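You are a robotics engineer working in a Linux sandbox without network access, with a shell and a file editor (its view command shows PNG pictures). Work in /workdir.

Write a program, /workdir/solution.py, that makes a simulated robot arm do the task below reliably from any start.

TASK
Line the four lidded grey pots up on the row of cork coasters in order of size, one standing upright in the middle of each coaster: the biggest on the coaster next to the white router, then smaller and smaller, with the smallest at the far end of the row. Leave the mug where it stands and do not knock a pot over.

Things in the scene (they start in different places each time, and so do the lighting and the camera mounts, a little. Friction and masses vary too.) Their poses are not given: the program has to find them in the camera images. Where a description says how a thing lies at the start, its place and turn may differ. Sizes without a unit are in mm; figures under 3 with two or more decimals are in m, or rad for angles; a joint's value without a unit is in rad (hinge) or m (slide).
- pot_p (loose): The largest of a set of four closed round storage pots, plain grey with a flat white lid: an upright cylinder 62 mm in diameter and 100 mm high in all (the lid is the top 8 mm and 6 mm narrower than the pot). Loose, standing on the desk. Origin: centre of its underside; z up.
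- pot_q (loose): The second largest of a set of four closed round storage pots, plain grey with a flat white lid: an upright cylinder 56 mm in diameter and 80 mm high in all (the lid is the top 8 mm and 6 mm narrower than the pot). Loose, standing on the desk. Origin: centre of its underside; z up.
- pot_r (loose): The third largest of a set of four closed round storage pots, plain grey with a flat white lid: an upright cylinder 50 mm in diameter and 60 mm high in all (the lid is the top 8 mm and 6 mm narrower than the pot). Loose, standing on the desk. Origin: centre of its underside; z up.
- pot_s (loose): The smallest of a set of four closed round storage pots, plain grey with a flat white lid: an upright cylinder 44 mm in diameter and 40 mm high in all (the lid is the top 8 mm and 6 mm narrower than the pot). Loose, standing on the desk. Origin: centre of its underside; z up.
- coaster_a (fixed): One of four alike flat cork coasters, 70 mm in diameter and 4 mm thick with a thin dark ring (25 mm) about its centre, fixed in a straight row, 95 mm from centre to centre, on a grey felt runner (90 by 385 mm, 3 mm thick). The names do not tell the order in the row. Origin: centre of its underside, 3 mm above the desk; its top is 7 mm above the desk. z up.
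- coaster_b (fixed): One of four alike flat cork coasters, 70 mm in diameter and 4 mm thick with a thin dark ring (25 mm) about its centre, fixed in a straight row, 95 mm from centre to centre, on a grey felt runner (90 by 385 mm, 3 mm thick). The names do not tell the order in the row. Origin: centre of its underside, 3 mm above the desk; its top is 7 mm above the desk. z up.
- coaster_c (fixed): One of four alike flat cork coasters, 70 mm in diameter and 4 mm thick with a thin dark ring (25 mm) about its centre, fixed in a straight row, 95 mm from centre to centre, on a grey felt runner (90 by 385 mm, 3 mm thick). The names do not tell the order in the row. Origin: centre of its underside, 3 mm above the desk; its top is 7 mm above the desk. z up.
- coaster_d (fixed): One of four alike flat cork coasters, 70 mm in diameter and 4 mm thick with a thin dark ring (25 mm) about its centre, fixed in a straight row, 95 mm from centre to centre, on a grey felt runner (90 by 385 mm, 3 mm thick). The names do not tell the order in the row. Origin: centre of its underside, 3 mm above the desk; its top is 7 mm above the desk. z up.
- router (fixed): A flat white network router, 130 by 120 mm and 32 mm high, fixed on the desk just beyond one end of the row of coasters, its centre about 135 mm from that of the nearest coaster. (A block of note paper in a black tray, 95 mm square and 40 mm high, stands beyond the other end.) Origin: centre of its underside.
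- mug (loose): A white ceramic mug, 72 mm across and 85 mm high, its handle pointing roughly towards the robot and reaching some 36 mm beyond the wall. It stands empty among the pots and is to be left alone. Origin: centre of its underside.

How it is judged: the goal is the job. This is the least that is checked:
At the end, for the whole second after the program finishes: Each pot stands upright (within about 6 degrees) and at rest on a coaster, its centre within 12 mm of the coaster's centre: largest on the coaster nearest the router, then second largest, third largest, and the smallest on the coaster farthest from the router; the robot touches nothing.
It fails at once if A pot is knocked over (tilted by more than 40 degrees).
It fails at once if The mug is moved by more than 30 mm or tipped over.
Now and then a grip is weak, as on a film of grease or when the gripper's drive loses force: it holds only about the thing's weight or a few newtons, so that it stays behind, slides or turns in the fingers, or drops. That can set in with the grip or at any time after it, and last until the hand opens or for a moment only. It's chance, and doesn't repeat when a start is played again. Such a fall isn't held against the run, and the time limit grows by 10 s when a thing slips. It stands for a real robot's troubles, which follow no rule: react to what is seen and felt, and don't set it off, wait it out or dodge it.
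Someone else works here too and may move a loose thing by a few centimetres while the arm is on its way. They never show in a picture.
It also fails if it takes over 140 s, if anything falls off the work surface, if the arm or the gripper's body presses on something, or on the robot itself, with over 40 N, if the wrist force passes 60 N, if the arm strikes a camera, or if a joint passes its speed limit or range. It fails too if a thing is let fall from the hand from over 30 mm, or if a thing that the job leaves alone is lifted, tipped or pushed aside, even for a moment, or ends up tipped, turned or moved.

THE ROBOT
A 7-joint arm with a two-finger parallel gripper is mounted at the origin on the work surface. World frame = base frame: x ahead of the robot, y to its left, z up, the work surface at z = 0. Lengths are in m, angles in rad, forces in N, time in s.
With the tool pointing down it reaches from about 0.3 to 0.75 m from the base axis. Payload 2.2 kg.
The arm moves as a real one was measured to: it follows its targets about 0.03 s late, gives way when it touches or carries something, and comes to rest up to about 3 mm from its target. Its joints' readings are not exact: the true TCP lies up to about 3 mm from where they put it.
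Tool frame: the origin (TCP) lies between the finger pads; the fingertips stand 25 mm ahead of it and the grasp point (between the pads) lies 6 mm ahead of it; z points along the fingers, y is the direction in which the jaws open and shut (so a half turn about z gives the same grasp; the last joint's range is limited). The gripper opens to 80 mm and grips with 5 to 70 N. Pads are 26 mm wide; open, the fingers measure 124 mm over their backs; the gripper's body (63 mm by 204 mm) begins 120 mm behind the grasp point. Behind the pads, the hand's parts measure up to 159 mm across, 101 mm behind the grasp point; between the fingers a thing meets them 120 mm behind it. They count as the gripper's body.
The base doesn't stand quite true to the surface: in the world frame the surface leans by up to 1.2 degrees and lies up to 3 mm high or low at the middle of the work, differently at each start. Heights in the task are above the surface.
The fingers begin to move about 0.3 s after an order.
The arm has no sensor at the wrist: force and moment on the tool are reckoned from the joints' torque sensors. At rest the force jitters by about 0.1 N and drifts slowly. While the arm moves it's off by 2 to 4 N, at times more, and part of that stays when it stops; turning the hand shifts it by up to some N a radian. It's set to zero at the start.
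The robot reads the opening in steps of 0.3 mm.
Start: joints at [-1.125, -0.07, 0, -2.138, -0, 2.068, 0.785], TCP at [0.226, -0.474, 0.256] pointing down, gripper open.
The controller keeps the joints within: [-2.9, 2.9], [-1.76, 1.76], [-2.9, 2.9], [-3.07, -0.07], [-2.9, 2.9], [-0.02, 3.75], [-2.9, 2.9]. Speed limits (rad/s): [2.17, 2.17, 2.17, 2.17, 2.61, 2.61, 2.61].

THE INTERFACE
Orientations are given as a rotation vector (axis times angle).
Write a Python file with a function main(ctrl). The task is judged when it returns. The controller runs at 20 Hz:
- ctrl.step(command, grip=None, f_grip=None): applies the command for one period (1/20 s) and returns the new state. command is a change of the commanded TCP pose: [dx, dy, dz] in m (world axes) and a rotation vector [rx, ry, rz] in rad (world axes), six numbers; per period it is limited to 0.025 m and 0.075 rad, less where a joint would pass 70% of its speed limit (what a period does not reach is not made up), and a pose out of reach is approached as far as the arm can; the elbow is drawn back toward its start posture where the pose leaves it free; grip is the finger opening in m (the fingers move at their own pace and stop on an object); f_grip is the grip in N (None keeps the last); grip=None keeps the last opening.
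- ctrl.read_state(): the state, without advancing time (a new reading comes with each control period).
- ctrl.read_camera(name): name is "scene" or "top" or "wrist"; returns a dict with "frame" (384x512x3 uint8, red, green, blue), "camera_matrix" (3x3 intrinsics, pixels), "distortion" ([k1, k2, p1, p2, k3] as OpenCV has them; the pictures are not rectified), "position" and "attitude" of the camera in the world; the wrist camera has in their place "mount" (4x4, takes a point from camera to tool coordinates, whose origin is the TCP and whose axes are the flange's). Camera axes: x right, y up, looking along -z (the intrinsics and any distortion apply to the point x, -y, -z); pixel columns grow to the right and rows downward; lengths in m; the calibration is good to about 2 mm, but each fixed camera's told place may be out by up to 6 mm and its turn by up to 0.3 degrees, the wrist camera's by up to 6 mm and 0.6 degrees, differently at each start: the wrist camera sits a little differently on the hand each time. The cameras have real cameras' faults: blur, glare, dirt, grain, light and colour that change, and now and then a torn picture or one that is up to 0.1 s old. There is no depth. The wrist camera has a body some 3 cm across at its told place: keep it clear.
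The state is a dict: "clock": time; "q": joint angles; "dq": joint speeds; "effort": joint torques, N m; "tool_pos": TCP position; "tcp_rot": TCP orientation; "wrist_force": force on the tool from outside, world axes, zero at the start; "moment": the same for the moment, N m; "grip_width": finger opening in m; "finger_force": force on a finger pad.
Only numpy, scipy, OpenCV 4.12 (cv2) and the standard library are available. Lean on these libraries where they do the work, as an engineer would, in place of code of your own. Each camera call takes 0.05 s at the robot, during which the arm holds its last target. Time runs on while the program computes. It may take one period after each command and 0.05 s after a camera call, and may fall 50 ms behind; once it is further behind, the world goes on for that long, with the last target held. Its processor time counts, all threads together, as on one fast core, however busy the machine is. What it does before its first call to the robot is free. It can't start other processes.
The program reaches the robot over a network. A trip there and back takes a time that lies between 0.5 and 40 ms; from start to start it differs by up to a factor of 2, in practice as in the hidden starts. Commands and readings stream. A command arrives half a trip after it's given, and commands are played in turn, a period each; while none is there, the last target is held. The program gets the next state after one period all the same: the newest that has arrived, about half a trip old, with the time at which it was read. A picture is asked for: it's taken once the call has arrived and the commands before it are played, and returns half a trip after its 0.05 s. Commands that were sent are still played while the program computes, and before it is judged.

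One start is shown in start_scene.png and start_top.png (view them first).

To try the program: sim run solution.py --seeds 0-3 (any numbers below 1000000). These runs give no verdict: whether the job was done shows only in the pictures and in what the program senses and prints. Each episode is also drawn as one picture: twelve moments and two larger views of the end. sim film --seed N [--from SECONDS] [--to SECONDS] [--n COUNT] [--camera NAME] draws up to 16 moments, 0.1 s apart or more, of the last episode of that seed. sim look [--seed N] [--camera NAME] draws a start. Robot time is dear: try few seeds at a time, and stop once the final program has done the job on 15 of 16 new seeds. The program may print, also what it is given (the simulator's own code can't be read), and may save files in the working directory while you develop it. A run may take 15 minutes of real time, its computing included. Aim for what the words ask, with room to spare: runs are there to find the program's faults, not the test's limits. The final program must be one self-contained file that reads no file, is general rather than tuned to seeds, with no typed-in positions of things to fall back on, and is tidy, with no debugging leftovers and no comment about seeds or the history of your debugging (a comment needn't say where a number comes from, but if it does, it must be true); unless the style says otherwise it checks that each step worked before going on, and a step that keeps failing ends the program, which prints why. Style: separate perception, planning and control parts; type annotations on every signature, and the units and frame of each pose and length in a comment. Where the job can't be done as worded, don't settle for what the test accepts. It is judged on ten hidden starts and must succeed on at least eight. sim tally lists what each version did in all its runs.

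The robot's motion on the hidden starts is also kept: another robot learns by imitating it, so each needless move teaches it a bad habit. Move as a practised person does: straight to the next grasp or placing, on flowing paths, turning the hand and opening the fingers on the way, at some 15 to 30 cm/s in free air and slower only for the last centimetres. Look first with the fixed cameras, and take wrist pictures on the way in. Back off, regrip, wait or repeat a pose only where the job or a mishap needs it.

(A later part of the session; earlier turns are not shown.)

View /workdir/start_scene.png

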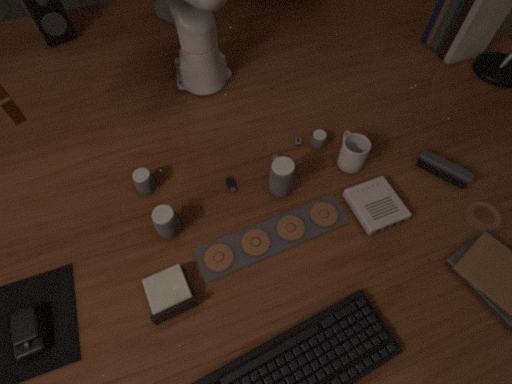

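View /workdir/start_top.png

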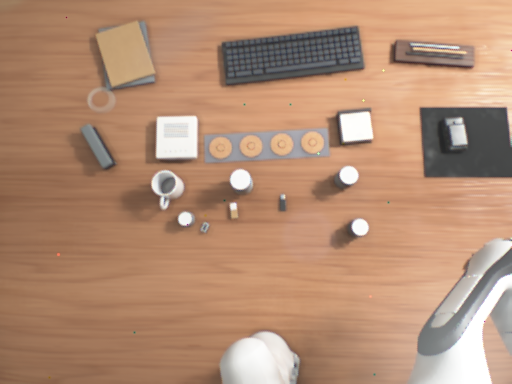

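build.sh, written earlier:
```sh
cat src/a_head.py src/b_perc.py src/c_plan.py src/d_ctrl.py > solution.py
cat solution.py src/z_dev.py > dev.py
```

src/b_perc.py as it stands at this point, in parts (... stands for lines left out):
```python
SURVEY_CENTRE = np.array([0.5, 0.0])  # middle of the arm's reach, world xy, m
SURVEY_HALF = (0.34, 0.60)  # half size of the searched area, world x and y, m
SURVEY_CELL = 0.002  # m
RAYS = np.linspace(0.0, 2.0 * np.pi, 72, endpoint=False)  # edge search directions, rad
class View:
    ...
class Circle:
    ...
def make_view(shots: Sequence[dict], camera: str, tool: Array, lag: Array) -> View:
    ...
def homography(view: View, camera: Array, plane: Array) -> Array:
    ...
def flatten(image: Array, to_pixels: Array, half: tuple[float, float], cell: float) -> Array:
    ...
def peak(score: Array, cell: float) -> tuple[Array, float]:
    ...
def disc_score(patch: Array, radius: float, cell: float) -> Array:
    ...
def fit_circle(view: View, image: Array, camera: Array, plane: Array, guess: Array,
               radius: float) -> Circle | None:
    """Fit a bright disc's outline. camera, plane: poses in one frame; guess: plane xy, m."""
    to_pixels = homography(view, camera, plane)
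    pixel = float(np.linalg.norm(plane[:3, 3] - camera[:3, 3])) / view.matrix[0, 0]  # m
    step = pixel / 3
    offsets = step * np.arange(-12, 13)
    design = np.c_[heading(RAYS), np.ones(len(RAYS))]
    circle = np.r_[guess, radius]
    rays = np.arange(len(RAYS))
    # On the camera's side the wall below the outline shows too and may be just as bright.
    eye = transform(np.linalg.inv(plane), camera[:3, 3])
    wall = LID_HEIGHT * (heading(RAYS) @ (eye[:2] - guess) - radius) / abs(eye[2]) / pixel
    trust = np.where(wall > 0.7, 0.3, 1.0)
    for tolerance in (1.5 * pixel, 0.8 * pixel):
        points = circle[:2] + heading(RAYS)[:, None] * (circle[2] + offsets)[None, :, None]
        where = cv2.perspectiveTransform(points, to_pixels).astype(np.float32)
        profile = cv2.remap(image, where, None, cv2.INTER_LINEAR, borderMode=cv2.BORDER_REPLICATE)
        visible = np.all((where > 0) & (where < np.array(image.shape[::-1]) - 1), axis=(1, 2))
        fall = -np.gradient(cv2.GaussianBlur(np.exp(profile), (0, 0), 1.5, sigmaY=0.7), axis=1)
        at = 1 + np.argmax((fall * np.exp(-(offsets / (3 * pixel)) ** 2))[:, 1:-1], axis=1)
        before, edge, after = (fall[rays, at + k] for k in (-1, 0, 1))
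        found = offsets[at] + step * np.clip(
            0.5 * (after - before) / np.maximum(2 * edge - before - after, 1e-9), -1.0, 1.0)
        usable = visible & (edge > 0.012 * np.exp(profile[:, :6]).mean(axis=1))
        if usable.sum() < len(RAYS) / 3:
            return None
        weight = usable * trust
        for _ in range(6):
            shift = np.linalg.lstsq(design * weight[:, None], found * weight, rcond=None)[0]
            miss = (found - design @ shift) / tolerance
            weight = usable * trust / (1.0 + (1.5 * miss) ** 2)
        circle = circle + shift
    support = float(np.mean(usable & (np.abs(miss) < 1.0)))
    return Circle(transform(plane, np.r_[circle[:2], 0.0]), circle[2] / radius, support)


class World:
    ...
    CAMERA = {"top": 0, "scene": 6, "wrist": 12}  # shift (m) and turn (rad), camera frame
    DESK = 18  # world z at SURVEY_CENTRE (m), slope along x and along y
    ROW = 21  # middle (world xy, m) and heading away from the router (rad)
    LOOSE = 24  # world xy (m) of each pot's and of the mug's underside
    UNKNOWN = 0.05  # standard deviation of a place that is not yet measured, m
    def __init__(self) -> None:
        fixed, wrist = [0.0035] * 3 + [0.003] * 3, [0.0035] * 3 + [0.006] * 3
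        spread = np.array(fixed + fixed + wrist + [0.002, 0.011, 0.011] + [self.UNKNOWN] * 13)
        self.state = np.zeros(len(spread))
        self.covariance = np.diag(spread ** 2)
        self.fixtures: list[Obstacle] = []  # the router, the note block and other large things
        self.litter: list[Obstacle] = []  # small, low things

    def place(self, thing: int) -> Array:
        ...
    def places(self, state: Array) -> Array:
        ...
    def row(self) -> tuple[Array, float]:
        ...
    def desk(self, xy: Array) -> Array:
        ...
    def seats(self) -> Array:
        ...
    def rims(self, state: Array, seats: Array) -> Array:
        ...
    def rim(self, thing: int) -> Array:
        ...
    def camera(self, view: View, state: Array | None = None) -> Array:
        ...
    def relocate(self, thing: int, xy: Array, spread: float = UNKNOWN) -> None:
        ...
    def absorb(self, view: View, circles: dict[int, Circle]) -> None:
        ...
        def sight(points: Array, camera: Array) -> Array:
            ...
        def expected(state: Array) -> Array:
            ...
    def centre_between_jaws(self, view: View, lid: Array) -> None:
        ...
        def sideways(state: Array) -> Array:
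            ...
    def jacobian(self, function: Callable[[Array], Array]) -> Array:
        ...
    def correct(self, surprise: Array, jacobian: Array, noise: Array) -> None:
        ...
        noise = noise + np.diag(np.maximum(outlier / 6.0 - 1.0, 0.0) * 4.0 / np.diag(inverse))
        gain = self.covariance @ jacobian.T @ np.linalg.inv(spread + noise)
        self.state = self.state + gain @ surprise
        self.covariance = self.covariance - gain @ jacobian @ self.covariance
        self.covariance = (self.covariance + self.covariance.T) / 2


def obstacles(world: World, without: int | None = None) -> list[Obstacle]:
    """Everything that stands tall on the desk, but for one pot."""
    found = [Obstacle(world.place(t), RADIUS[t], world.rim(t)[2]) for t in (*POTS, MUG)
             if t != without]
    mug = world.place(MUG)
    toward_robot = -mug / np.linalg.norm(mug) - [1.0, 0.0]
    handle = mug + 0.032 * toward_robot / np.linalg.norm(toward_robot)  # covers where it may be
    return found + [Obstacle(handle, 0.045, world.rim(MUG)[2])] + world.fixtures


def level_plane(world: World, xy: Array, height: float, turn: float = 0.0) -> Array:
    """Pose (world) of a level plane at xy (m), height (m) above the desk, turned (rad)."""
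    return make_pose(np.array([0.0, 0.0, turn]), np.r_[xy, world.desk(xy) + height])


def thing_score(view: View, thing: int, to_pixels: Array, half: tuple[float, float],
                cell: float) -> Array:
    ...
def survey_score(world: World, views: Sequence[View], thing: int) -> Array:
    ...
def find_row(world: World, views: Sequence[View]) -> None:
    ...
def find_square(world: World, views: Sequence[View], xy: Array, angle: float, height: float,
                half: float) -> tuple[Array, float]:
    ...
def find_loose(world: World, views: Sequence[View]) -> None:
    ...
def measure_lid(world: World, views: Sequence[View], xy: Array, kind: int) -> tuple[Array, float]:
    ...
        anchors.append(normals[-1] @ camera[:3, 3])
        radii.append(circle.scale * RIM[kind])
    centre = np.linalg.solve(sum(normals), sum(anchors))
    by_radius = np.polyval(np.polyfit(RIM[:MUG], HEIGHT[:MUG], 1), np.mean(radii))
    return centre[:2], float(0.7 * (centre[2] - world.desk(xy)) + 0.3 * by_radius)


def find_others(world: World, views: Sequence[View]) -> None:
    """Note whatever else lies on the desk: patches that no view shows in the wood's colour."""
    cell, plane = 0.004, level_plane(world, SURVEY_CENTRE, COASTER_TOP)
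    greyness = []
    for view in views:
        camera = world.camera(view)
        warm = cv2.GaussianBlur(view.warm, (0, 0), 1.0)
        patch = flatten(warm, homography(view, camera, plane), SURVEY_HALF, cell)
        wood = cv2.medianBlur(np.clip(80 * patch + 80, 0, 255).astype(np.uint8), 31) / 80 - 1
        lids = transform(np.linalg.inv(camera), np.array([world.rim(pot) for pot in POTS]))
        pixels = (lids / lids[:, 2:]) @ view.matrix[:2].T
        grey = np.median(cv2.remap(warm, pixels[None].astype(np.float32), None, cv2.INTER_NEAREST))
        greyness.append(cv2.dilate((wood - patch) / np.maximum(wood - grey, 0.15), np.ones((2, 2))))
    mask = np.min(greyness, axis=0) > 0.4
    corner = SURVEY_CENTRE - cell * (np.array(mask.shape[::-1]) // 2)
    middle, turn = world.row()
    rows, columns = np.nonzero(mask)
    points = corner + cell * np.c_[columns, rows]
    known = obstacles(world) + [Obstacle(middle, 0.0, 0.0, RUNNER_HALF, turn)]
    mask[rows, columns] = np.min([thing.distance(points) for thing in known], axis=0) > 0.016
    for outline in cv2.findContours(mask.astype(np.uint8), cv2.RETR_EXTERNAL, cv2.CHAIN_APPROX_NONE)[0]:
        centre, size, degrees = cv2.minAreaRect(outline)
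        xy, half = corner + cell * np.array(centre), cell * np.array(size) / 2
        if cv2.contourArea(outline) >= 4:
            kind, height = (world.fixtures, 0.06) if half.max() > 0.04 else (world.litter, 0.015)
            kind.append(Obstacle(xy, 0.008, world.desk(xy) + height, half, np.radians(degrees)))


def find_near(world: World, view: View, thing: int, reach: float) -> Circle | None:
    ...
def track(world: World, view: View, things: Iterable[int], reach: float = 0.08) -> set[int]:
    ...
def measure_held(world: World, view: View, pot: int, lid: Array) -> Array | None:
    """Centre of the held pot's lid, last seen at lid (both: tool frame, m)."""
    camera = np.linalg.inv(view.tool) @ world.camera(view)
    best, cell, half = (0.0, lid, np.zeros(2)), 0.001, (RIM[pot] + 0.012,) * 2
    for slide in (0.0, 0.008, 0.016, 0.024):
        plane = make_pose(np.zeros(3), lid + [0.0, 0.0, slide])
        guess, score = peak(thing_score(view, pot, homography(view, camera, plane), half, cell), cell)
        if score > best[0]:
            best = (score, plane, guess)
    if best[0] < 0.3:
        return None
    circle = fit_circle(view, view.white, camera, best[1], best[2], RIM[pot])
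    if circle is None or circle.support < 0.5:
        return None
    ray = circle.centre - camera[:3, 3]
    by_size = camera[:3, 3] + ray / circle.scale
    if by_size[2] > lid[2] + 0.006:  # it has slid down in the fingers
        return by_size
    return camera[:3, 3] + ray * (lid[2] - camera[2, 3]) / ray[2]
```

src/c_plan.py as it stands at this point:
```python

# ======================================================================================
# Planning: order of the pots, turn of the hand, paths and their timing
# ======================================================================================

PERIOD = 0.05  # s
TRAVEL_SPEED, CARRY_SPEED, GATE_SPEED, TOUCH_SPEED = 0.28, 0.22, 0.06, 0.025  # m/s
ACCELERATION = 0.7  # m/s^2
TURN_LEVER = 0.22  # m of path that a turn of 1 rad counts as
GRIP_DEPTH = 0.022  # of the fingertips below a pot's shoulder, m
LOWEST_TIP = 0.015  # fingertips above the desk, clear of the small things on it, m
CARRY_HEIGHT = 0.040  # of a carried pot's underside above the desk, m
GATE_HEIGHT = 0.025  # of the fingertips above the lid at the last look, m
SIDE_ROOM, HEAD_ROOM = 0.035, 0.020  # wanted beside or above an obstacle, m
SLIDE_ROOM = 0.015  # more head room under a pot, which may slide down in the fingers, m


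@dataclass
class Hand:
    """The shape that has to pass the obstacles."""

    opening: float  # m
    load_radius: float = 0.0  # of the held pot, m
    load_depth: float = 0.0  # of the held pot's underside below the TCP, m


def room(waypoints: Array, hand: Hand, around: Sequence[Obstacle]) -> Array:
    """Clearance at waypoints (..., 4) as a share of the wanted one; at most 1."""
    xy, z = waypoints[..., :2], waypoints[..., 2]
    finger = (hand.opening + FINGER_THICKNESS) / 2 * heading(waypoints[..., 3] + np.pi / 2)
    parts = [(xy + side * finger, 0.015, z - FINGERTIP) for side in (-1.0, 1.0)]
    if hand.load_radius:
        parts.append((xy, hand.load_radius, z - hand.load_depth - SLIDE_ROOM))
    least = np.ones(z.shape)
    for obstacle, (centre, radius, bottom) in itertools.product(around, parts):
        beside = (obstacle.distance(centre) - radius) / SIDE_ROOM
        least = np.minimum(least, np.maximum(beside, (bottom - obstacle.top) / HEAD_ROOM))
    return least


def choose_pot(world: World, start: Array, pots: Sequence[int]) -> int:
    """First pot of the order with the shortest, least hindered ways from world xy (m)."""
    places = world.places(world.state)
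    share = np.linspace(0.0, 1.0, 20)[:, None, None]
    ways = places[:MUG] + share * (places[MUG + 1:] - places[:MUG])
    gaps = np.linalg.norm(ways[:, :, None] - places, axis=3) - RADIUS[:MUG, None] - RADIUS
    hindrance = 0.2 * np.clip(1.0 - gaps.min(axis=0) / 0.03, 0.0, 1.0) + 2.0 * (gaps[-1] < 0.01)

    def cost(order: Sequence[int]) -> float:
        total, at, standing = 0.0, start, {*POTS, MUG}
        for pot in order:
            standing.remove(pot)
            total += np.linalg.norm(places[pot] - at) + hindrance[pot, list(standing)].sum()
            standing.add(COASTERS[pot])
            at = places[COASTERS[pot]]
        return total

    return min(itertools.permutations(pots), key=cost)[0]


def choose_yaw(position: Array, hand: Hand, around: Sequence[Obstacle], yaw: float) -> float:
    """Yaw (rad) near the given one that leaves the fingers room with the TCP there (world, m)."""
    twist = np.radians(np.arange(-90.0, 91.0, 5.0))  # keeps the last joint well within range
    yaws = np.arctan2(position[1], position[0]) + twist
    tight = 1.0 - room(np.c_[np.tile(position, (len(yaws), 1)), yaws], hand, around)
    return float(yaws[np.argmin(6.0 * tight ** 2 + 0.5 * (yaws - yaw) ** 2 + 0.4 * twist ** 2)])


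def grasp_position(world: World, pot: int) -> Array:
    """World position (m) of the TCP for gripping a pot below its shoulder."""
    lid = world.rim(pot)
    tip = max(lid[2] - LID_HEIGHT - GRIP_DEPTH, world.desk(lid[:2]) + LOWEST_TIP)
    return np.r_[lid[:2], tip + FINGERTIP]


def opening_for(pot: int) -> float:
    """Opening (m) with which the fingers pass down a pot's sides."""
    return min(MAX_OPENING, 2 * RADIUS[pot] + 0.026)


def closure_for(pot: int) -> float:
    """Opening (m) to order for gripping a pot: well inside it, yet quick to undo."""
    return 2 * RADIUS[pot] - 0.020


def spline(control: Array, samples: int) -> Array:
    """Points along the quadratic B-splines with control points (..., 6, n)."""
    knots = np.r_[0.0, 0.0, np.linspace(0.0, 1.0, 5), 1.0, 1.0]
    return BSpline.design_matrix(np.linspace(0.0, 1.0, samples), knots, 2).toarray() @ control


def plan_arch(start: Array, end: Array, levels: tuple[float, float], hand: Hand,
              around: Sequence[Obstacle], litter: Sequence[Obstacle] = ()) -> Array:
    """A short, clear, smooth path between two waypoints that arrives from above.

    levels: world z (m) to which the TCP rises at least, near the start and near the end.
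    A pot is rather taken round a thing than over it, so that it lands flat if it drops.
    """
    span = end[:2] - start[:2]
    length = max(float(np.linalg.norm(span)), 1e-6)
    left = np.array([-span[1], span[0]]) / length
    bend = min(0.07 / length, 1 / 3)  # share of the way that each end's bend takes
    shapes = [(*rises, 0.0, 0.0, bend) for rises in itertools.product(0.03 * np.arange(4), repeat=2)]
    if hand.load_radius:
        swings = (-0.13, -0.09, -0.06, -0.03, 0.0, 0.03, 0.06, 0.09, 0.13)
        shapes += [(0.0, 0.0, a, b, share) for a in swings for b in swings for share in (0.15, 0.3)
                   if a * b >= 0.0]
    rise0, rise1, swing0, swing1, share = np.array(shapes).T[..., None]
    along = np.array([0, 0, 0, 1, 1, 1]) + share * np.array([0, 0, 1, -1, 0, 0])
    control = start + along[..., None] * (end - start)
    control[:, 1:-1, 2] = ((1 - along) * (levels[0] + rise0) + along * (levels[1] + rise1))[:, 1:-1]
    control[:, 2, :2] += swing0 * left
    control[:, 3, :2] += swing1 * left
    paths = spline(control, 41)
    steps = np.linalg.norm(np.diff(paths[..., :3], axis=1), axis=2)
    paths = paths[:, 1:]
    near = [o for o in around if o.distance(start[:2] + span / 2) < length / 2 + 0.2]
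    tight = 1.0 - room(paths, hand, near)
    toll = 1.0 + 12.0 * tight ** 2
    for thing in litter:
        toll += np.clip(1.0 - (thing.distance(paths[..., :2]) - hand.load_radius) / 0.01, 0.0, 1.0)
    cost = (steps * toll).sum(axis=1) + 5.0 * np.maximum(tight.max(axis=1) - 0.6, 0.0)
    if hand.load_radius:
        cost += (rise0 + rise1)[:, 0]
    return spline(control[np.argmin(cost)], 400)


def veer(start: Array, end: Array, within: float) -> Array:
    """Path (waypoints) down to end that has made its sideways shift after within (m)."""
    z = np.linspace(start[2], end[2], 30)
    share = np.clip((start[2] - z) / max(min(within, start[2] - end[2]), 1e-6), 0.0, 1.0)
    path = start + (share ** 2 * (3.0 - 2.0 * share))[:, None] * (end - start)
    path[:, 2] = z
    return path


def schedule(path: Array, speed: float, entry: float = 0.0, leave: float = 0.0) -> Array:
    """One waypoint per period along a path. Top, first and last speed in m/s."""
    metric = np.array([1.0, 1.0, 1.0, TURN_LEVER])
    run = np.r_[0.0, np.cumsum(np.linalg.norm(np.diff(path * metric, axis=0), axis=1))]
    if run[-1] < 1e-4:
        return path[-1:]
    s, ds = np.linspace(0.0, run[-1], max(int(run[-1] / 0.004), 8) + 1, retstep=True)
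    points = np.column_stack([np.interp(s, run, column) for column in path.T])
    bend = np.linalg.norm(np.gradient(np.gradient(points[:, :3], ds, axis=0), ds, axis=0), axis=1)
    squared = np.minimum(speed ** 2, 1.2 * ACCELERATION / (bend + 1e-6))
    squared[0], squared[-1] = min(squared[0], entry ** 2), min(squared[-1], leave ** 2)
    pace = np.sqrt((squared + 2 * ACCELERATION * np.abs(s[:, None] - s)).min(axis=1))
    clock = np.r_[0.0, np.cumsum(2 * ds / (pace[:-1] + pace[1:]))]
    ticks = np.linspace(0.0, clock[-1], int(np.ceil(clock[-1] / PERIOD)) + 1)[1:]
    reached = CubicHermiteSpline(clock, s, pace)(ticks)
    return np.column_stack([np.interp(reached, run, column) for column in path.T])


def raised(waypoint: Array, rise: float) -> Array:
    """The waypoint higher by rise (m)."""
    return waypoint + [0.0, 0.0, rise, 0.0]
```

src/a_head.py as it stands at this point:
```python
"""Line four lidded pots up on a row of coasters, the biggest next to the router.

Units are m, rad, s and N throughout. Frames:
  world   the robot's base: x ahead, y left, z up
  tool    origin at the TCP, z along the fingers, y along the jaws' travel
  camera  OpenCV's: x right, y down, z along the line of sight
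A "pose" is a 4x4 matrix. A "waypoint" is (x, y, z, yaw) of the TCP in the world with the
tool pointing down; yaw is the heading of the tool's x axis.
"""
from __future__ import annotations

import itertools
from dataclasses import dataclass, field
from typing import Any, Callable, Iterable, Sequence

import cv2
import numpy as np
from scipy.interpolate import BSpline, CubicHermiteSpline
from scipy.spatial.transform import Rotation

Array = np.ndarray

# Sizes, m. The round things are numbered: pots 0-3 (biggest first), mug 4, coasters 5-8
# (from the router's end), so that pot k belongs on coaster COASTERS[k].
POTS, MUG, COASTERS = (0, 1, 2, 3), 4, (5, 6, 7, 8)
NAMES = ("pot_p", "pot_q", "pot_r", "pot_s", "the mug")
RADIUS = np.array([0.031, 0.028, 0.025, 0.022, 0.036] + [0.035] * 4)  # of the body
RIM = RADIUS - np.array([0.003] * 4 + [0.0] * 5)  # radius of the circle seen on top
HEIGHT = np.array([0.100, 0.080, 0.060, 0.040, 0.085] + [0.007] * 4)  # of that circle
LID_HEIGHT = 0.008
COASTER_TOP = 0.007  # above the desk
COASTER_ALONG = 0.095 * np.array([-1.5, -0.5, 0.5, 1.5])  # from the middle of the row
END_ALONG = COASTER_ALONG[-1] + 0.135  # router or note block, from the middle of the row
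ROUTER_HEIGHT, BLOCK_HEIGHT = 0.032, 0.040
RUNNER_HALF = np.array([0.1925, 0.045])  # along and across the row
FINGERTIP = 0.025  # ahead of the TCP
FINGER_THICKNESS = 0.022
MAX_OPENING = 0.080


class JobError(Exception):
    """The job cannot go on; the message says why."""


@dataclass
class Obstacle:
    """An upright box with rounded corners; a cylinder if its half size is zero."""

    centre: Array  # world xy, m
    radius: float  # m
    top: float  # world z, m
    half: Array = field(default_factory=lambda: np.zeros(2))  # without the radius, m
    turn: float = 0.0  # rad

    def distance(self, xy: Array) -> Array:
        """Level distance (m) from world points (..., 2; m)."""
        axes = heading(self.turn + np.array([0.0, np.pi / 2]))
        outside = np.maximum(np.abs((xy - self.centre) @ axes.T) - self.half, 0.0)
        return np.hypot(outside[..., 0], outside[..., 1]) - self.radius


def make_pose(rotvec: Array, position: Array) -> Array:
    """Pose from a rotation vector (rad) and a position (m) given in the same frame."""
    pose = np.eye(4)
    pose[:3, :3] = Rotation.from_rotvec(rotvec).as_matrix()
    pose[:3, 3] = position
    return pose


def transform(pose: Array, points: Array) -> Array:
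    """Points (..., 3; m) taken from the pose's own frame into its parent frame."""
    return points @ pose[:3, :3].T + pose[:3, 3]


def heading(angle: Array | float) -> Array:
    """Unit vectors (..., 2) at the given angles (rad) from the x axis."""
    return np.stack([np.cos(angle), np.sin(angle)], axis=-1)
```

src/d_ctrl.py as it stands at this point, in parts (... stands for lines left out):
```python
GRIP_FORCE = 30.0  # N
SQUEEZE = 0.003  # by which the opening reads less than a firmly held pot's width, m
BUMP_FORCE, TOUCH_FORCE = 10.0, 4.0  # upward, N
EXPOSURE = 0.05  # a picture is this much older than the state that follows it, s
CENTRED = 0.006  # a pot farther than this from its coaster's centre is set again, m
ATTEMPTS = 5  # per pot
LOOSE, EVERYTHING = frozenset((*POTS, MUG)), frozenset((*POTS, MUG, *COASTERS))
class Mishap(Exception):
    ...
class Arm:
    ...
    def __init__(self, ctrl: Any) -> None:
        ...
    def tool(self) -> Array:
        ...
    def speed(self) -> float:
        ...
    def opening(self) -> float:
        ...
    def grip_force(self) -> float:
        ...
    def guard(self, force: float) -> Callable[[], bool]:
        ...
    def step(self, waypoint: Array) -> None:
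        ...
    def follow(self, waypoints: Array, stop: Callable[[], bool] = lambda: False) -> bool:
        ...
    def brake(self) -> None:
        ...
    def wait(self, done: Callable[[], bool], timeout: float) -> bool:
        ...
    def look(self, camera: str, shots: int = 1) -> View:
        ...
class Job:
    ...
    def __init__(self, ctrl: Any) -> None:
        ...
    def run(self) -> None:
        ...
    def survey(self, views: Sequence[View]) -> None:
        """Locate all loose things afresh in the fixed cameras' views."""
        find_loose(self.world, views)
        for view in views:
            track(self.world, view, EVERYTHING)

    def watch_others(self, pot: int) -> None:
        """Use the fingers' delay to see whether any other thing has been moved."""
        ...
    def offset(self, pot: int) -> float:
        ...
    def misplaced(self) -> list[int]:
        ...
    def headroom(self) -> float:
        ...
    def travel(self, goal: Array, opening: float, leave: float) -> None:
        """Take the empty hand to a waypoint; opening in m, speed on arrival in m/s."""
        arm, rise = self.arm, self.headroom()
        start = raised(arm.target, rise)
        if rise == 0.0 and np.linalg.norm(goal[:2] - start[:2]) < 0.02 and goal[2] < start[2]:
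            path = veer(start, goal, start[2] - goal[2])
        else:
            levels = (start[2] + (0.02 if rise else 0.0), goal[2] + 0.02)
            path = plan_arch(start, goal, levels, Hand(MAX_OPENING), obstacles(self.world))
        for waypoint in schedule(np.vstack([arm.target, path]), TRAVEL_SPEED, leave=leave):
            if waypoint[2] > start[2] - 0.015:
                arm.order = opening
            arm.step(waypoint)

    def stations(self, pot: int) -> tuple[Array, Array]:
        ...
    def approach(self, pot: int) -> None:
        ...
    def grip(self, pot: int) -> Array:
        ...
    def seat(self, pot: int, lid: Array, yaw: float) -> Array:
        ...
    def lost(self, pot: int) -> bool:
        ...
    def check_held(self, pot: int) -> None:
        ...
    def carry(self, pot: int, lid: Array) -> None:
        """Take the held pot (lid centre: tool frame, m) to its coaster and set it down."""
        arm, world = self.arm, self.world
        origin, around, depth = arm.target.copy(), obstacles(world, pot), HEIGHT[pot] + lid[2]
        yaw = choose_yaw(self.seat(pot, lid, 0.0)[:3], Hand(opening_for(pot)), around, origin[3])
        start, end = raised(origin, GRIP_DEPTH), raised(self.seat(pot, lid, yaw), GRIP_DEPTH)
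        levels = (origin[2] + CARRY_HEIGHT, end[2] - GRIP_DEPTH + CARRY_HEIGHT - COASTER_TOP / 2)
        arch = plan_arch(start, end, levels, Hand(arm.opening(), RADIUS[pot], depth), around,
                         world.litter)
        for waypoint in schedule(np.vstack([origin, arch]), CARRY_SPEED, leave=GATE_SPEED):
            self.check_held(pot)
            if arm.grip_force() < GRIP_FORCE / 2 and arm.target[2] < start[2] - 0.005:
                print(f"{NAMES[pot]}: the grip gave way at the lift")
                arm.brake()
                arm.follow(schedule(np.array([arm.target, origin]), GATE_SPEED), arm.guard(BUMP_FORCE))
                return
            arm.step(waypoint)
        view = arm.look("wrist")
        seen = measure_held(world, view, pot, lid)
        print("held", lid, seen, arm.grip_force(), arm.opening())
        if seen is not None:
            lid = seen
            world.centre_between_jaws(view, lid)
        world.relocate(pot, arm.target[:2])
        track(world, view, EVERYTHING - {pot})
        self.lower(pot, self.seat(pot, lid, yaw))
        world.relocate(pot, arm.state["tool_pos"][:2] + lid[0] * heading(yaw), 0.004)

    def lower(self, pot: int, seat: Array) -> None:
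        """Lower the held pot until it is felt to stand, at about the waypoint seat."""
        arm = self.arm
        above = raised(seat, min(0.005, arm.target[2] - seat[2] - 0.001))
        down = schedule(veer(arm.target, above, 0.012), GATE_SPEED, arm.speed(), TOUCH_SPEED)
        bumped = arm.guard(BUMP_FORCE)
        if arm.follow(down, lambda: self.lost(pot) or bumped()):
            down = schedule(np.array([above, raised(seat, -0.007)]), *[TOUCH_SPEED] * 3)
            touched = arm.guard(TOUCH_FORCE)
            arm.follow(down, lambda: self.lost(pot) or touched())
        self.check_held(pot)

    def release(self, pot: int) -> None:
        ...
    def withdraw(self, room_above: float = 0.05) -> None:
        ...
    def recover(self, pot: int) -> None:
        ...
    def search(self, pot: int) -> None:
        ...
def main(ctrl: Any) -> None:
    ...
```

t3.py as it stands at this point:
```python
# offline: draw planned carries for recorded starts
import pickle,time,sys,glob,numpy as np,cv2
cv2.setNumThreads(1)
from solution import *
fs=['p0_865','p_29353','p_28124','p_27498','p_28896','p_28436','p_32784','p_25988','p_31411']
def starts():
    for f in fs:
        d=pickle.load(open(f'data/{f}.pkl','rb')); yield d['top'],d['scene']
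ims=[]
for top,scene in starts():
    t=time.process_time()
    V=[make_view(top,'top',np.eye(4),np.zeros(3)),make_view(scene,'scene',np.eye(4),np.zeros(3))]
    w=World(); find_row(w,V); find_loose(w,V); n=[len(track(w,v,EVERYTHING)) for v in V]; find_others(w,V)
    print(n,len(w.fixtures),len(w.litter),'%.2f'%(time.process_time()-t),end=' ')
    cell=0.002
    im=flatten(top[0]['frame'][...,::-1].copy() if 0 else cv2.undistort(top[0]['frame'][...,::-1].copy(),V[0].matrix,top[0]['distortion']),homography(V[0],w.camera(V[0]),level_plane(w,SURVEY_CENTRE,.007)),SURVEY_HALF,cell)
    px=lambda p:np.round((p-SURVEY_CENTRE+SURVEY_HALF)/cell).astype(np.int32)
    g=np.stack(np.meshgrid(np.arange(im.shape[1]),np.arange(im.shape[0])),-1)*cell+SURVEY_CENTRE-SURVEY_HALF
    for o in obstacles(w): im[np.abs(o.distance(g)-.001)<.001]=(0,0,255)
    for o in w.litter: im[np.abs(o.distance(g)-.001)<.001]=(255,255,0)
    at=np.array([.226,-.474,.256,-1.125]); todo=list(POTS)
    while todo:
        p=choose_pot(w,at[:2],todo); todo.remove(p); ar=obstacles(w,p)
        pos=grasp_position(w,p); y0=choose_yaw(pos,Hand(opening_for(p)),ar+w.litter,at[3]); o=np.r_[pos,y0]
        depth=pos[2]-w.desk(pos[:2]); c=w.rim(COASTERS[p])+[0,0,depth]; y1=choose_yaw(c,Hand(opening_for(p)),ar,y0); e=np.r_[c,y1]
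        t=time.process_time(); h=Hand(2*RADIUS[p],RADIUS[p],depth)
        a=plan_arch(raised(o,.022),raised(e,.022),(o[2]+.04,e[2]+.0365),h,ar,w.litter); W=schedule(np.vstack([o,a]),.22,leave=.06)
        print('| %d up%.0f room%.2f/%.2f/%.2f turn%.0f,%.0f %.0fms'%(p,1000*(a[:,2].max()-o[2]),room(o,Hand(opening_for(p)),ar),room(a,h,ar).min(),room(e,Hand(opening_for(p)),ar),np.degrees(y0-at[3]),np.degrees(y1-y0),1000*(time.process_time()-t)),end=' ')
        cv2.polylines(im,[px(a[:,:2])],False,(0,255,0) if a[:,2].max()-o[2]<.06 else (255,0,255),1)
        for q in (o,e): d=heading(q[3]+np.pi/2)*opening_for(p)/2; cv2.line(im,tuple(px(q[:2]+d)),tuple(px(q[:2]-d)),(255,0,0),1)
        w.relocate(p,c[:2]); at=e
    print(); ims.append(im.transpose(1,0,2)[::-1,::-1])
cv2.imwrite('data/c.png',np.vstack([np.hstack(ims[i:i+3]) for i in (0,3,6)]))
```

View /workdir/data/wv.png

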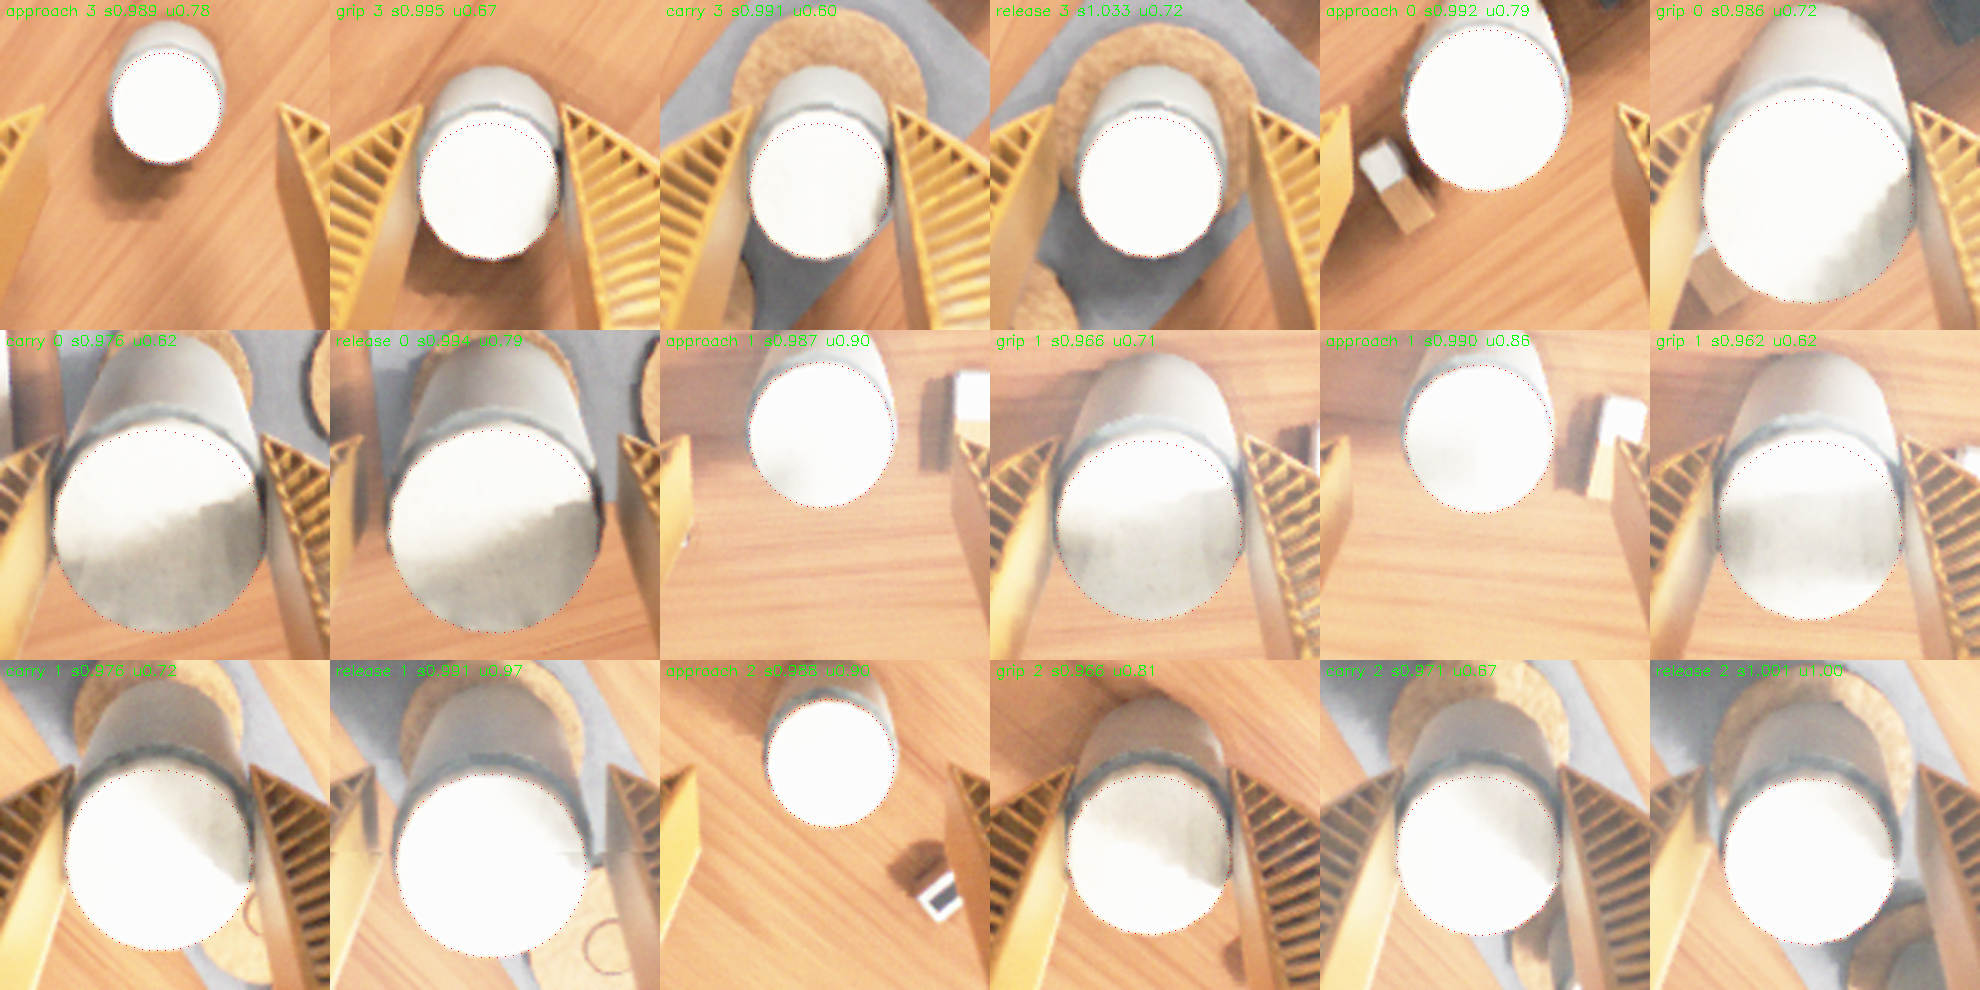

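```bash
cd /workdir; cat > ed.py <<'E'
def sub(s,a,b):
    assert s.count(a)==1,(s.count(a),a)
    return s.replace(a,b)
def cut(s,a,b,new=''):
    i=s.index(a); j=s.index(b,i); return s[:i]+new+s[j:]
E
python3 - <<'E'
from ed import *
s=open('src/b_perc.py').read()
s=sub(s,"support = float(np.mean(usable & (np.abs(miss) < 1.0)))","support = float(np.average(usable & (np.abs(miss) < 1.0), weights=trust))")
s=sub(s,"lid[2] + 0.006:","lid[2] + 0.009:")
s=cut(s,"def obstacles","def level_plane",'''def obstacles(world: World, without: int | None = None) -> list[Obstacle]:
    """Everything that stands tall on the desk, but for one pot."""
    rims = world.rims(world.state, world.seats())
    found = [Obstacle(world.place(t), RADIUS[t], rims[t, 2]) for t in (*POTS, MUG) if t != without]
    handle = world.place(MUG) + 0.052 * heading(world.handle)
    return found + [Obstacle(handle, 0.024, rims[MUG, 2])] + world.fixtures


''')
s=sub(s,"        self.fixtures: list","        self.handle = np.pi  # heading of the mug's handle in the world, rad\n        self.fixtures: list")
s=sub(s,"def find_others",'''def find_handle(world: World, view: View) -> None:
    """Find the mug's handle, a narrow white spoke on the robot's side, in a view from above."""
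    mug = world.place(MUG)
    angles = np.arctan2(-mug[1], -mug[0]) + np.radians(np.arange(-125.0, 126.0, 5.0))
    points = heading(angles)[:, None] * np.linspace(0.044, 0.064, 6)[:, None]
    to_pixels = homography(view, world.camera(view), level_plane(world, mug, 0.065))
    where = cv2.perspectiveTransform(points, to_pixels).astype(np.float32)
    spokes = cv2.remap(view.white, where, None, cv2.INTER_LINEAR)
    contrast = spokes[5:-5] - np.maximum(spokes[:-10], spokes[10:])
    world.handle = float(angles[5 + np.argmax(contrast.mean(axis=1))])


def find_others''')
open('src/b_perc.py','w').write(s)

s=open('src/c_plan.py').read()
s=cut(s,"def choose_pot","def choose_yaw")
s=sub(s,"litter: Sequence[Obstacle] = ()) -> Array:\n    \"\"\"A short, clear, smooth path between two waypoints that arrives from above.","litter: Sequence[Obstacle] = ()) -> tuple[Array, float]:\n    \"\"\"A short, clear, smooth path between two waypoints, and its cost (m of free path).")
s=sub(s,"        cost += (rise0 + rise1)[:, 0]\n    return spline(control[np.argmin(cost)], 400)","        cost += 3.0 * (rise0 + rise1)[:, 0]\n    return spline(control[np.argmin(cost)], 400), float(cost.min())")
s=sub(s,"    for thing in litter:\n","    for thing in filter(is_near, litter):\n")
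s=sub(s,"""    near = [o for o in around if o.distance(start[:2] + span / 2) < length / 2 + 0.2]
    tight = 1.0 - room(paths, hand, near)
""","""
    def is_near(thing: Obstacle) -> bool:
        return bool(thing.distance(start[:2] + span / 2) < length / 2 + 0.12)

    tight = 1.0 - room(paths, hand, list(filter(is_near, around)))
""")
s=cut(s,"def spline","def plan_arch",'''@functools.cache
def spline_basis(samples: int) -> Array:
    """Weights (samples, 6) of the control points along a quadratic B-spline."""
    knots = np.r_[0.0, 0.0, np.linspace(0.0, 1.0, 5), 1.0, 1.0]
    return BSpline.design_matrix(np.linspace(0.0, 1.0, samples), knots, 2).toarray()


''')
s=sub(s,"spline(control, 41)","spline_basis(33) @ control")
s=sub(s,"spline(control[np.argmin(cost)], 400)","spline_basis(400) @ control[np.argmin(cost)]")
s=sub(s,"def veer",'''def seat_waypoint(world: World, pot: int, lid: Array, yaw: float) -> Array:
    """Waypoint at which a pot held with its lid's centre there (tool, m) is on its coaster."""
    centre = world.rim(COASTERS[pot])
    return np.r_[centre[:2] - lid[0] * heading(yaw), centre[2] + HEIGHT[pot] + lid[2], yaw]


def plan_carry(world: World, pot: int, origin: Array, lid: Array) -> tuple[Array, float]:
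    """Path from the grasp waypoint to just above the coaster, and its cost. lid: tool, m.

    It starts straight up, so that a pot that stays behind is not dragged over.
    """
    around = obstacles(world, pot)
    yaw = choose_yaw(seat_waypoint(world, pot, lid, 0.0)[:3], Hand(opening_for(pot)), around,
                     origin[3])
    seat = seat_waypoint(world, pot, lid, yaw)
    levels = (origin[2] + CARRY_HEIGHT, seat[2] + CARRY_HEIGHT - COASTER_TOP / 2)
    hand = Hand(2 * RADIUS[pot], RADIUS[pot], HEIGHT[pot] + lid[2])
    arch, cost = plan_arch(raised(origin, GRIP_DEPTH), raised(seat, GRIP_DEPTH), levels, hand,
                           around, world.litter)
    return np.vstack([origin, arch]), cost


def is_free(world: World, pot: int) -> bool:
    """Whether nothing else stands in the way on a pot's coaster."""
    centre = world.place(COASTERS[pot])
    return all(thing.distance(centre) > RADIUS[pot] + 0.005 for thing in obstacles(world, pot))


def choose_pot(world: World, start: Array, pots: Sequence[int]) -> int:
    """First pot of the order with the shortest, least hindered ways from world xy (m)."""
    @functools.cache
    def carrying(pot: int, done: frozenset[int]) -> float:
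        future = copy.deepcopy(world)
        for other in done:
            future.relocate(other, world.place(COASTERS[other]))
        if not is_free(future, pot):
            return 100.0
        position = grasp_position(future, pot)
        lid = np.array([0.0, 0.0, position[2] - future.rim(pot)[2]])
        return plan_carry(future, pot, np.r_[position, 0.0], lid)[1]

    def cost(order: Sequence[int]) -> float:
        starts = [start] + [world.place(COASTERS[pot]) for pot in order]
        return sum(np.linalg.norm(world.place(pot) - starts[k]) + carrying(pot, frozenset(order[:k]))
                   for k, pot in enumerate(order))

    return min(itertools.permutations(pots), key=cost)[0]


def veer''')
open('src/c_plan.py','w').write(s)
s=open('src/a_head.py').read()
s=sub(s,"import itertools","import copy\nimport functools\nimport itertools")
open('src/a_head.py','w').write(s)

s=open('src/d_ctrl.py').read()
s=cut(s,"    def seat(","    def lost")
s=cut(s,"        origin, around, depth","            self.check_held(pot)\n            if arm",'''        path, _ = plan_carry(world, pot, arm.target, lid)
        origin, yaw = path[0], path[-1, 3]
        for waypoint in schedule(path, CARRY_SPEED, leave=GATE_SPEED):
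''')
s=sub(s,"arm.target[2] < start[2] - 0.005","arm.target[2] < origin[2] + GRIP_DEPTH - 0.005")
s=cut(s,"        if seen is not None:\n            lid = seen","        bumped =",'''        if seen is None:
            seen = lid
        else:
            world.centre_between_jaws(view, seen)
        world.relocate(pot, arm.target[:2])
        track(world, view, EVERYTHING - {pot})
        self.lower(pot, seat_waypoint(world, pot, seen, yaw), seen[2] - lid[2])
        world.relocate(pot, arm.state["tool_pos"][:2] + seen[0] * heading(yaw), 0.004)

    def lower(self, pot: int, seat: Array, slide: float) -> None:
        """Lower the held pot until it is felt to stand, at about the waypoint seat.

        slide: how far (m) it seems to have slid down in the fingers; it may slide back.
        """
        arm = self.arm
        above = raised(seat, min(0.005, arm.target[2] - seat[2] - 0.001))
        down = schedule(veer(arm.target, above, 0.012), GATE_SPEED, arm.speed(), TOUCH_SPEED)
''')
s=sub(s,"raised(seat, -0.007)","raised(seat, -0.007 - slide)")
s=sub(s,"path = plan_arch(start","path, _ = plan_arch(start")
s=sub(s,"""            track(self.world, view, EVERYTHING)

    def watch""","""            track(self.world, view, EVERYTHING)
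        find_handle(self.world, views[0])

    def watch""")
s=sub(s,"Locate all loose things afresh in the fixed cameras' views.","Locate all loose things afresh in the top and the scene camera's view.")
open('src/d_ctrl.py','w').write(s)

s=open('t3.py').read()
s=sub(s,"find_others(w,V)","find_handle(w,V[0]); find_others(w,V)")
s=sub(s,"p=choose_pot(w,at[:2],todo);","t=time.process_time(); p=choose_pot(w,at[:2],todo); tc=time.process_time()-t;")
s=cut(s,"        a=plan_arch","        print('|","        a,_=plan_carry(w,p,o,np.array([0,0,pos[2]-w.rim(p)[2]])); W=schedule(a,.22,leave=.06)\n")
s=sub(s,"1000*(time.process_time()-t))","1000*tc)")
open('t3.py','w').write(s)
E
sh build.sh; python3 t3.py
```

View /workdir/data/c.png

```text
[9, 9] 4 9 0.43 | 3 up95 room1.00/0.77/0.92 turn13,-9 131ms | 0 up43 room1.00/0.99/1.00 turn24,21 51ms | 2 up40 room1.00/0.99/0.94 turn22,27 17ms | 1 up41 room1.00/1.00/1.00 turn-6,20 4ms 
[9, 9] 5 8 0.42 | 1 up40 room1.00/0.93/1.00 turn18,27 118ms | 3 up41 room0.73/0.97/0.95 turn-13,-4 45ms | 2 up41 room1.00/1.00/1.00 turn4,-11 15ms | 0 up40 room1.00/0.84/0.95 turn24,-22 4ms 
[9, 9] 4 10 0.41 | 2 up46 room1.00/0.68/1.00 turn6,27 130ms | 1 up67 room1.00/0.60/0.81 turn17,-41 48ms | 3 up41 room1.00/0.91/0.86 turn34,63 15ms | 0 up124 room1.00/0.52/0.86 turn-7,6 5ms 
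[9, 9] 5 8 0.41 | 3 up44 room0.93/1.00/0.97 turn2,19 130ms | 1 up44 room1.00/1.00/1.00 turn9,12 52ms | 2 up133 room1.00/0.80/0.96 turn25,-54 19ms | 0 up44 room1.00/0.76/0.89 turn32,-30 4ms 
[9, 9] 5 9 0.41 | 3 up42 room1.00/0.87/0.63 turn19,8 110ms | 2 up42 room1.00/0.75/0.90 turn21,-20 37ms | 1 up42 room1.00/0.97/0.90 turn10,-14 13ms | 0 up41 room1.00/0.85/1.00 turn3,-12 3ms 
[9, 9] 5 9 0.40 | 1 up42 room1.00/1.00/1.00 turn21,18 135ms | 0 up40 room1.00/0.86/0.92 turn19,-36 51ms | 3 up39 room1.00/0.93/0.94 turn40,-29 20ms | 2 up41 room1.00/0.90/0.95 turn2,-14 4ms 
[9, 9] 5 10 0.43 | 0 up42 room1.00/1.00/1.00 turn21,13 109ms | 2 up41 room1.00/1.00/1.00 turn-3,16 43ms | 3 up41 room1.00/0.85/0.89 turn-36,-16 14ms | 1 up42 room1.00/0.88/0.97 turn37,-33 3ms 
[9, 9] 4 8 0.41 | 0 up44 room1.00/0.88/1.00 turn27,20 128ms | 2 up41 room1.00/0.96/1.00 turn21,-7 46ms | 3 up43 room1.00/1.00/0.98 turn-10,-37 15ms | 1 up46 room1.00/0.93/0.90 turn4,-9 5ms 
[9, 9] 4 10 0.41 | 0 up41 room1.00/0.70/1.00 turn19,28 123ms | 1 up42 room1.00/0.94/0.90 turn12,-31 46ms | 2 up43 room1.00/0.84/0.95 turn62,-60 16ms | 3 up43 room1.00/0.78/0.98 turn36,-34 5ms
```

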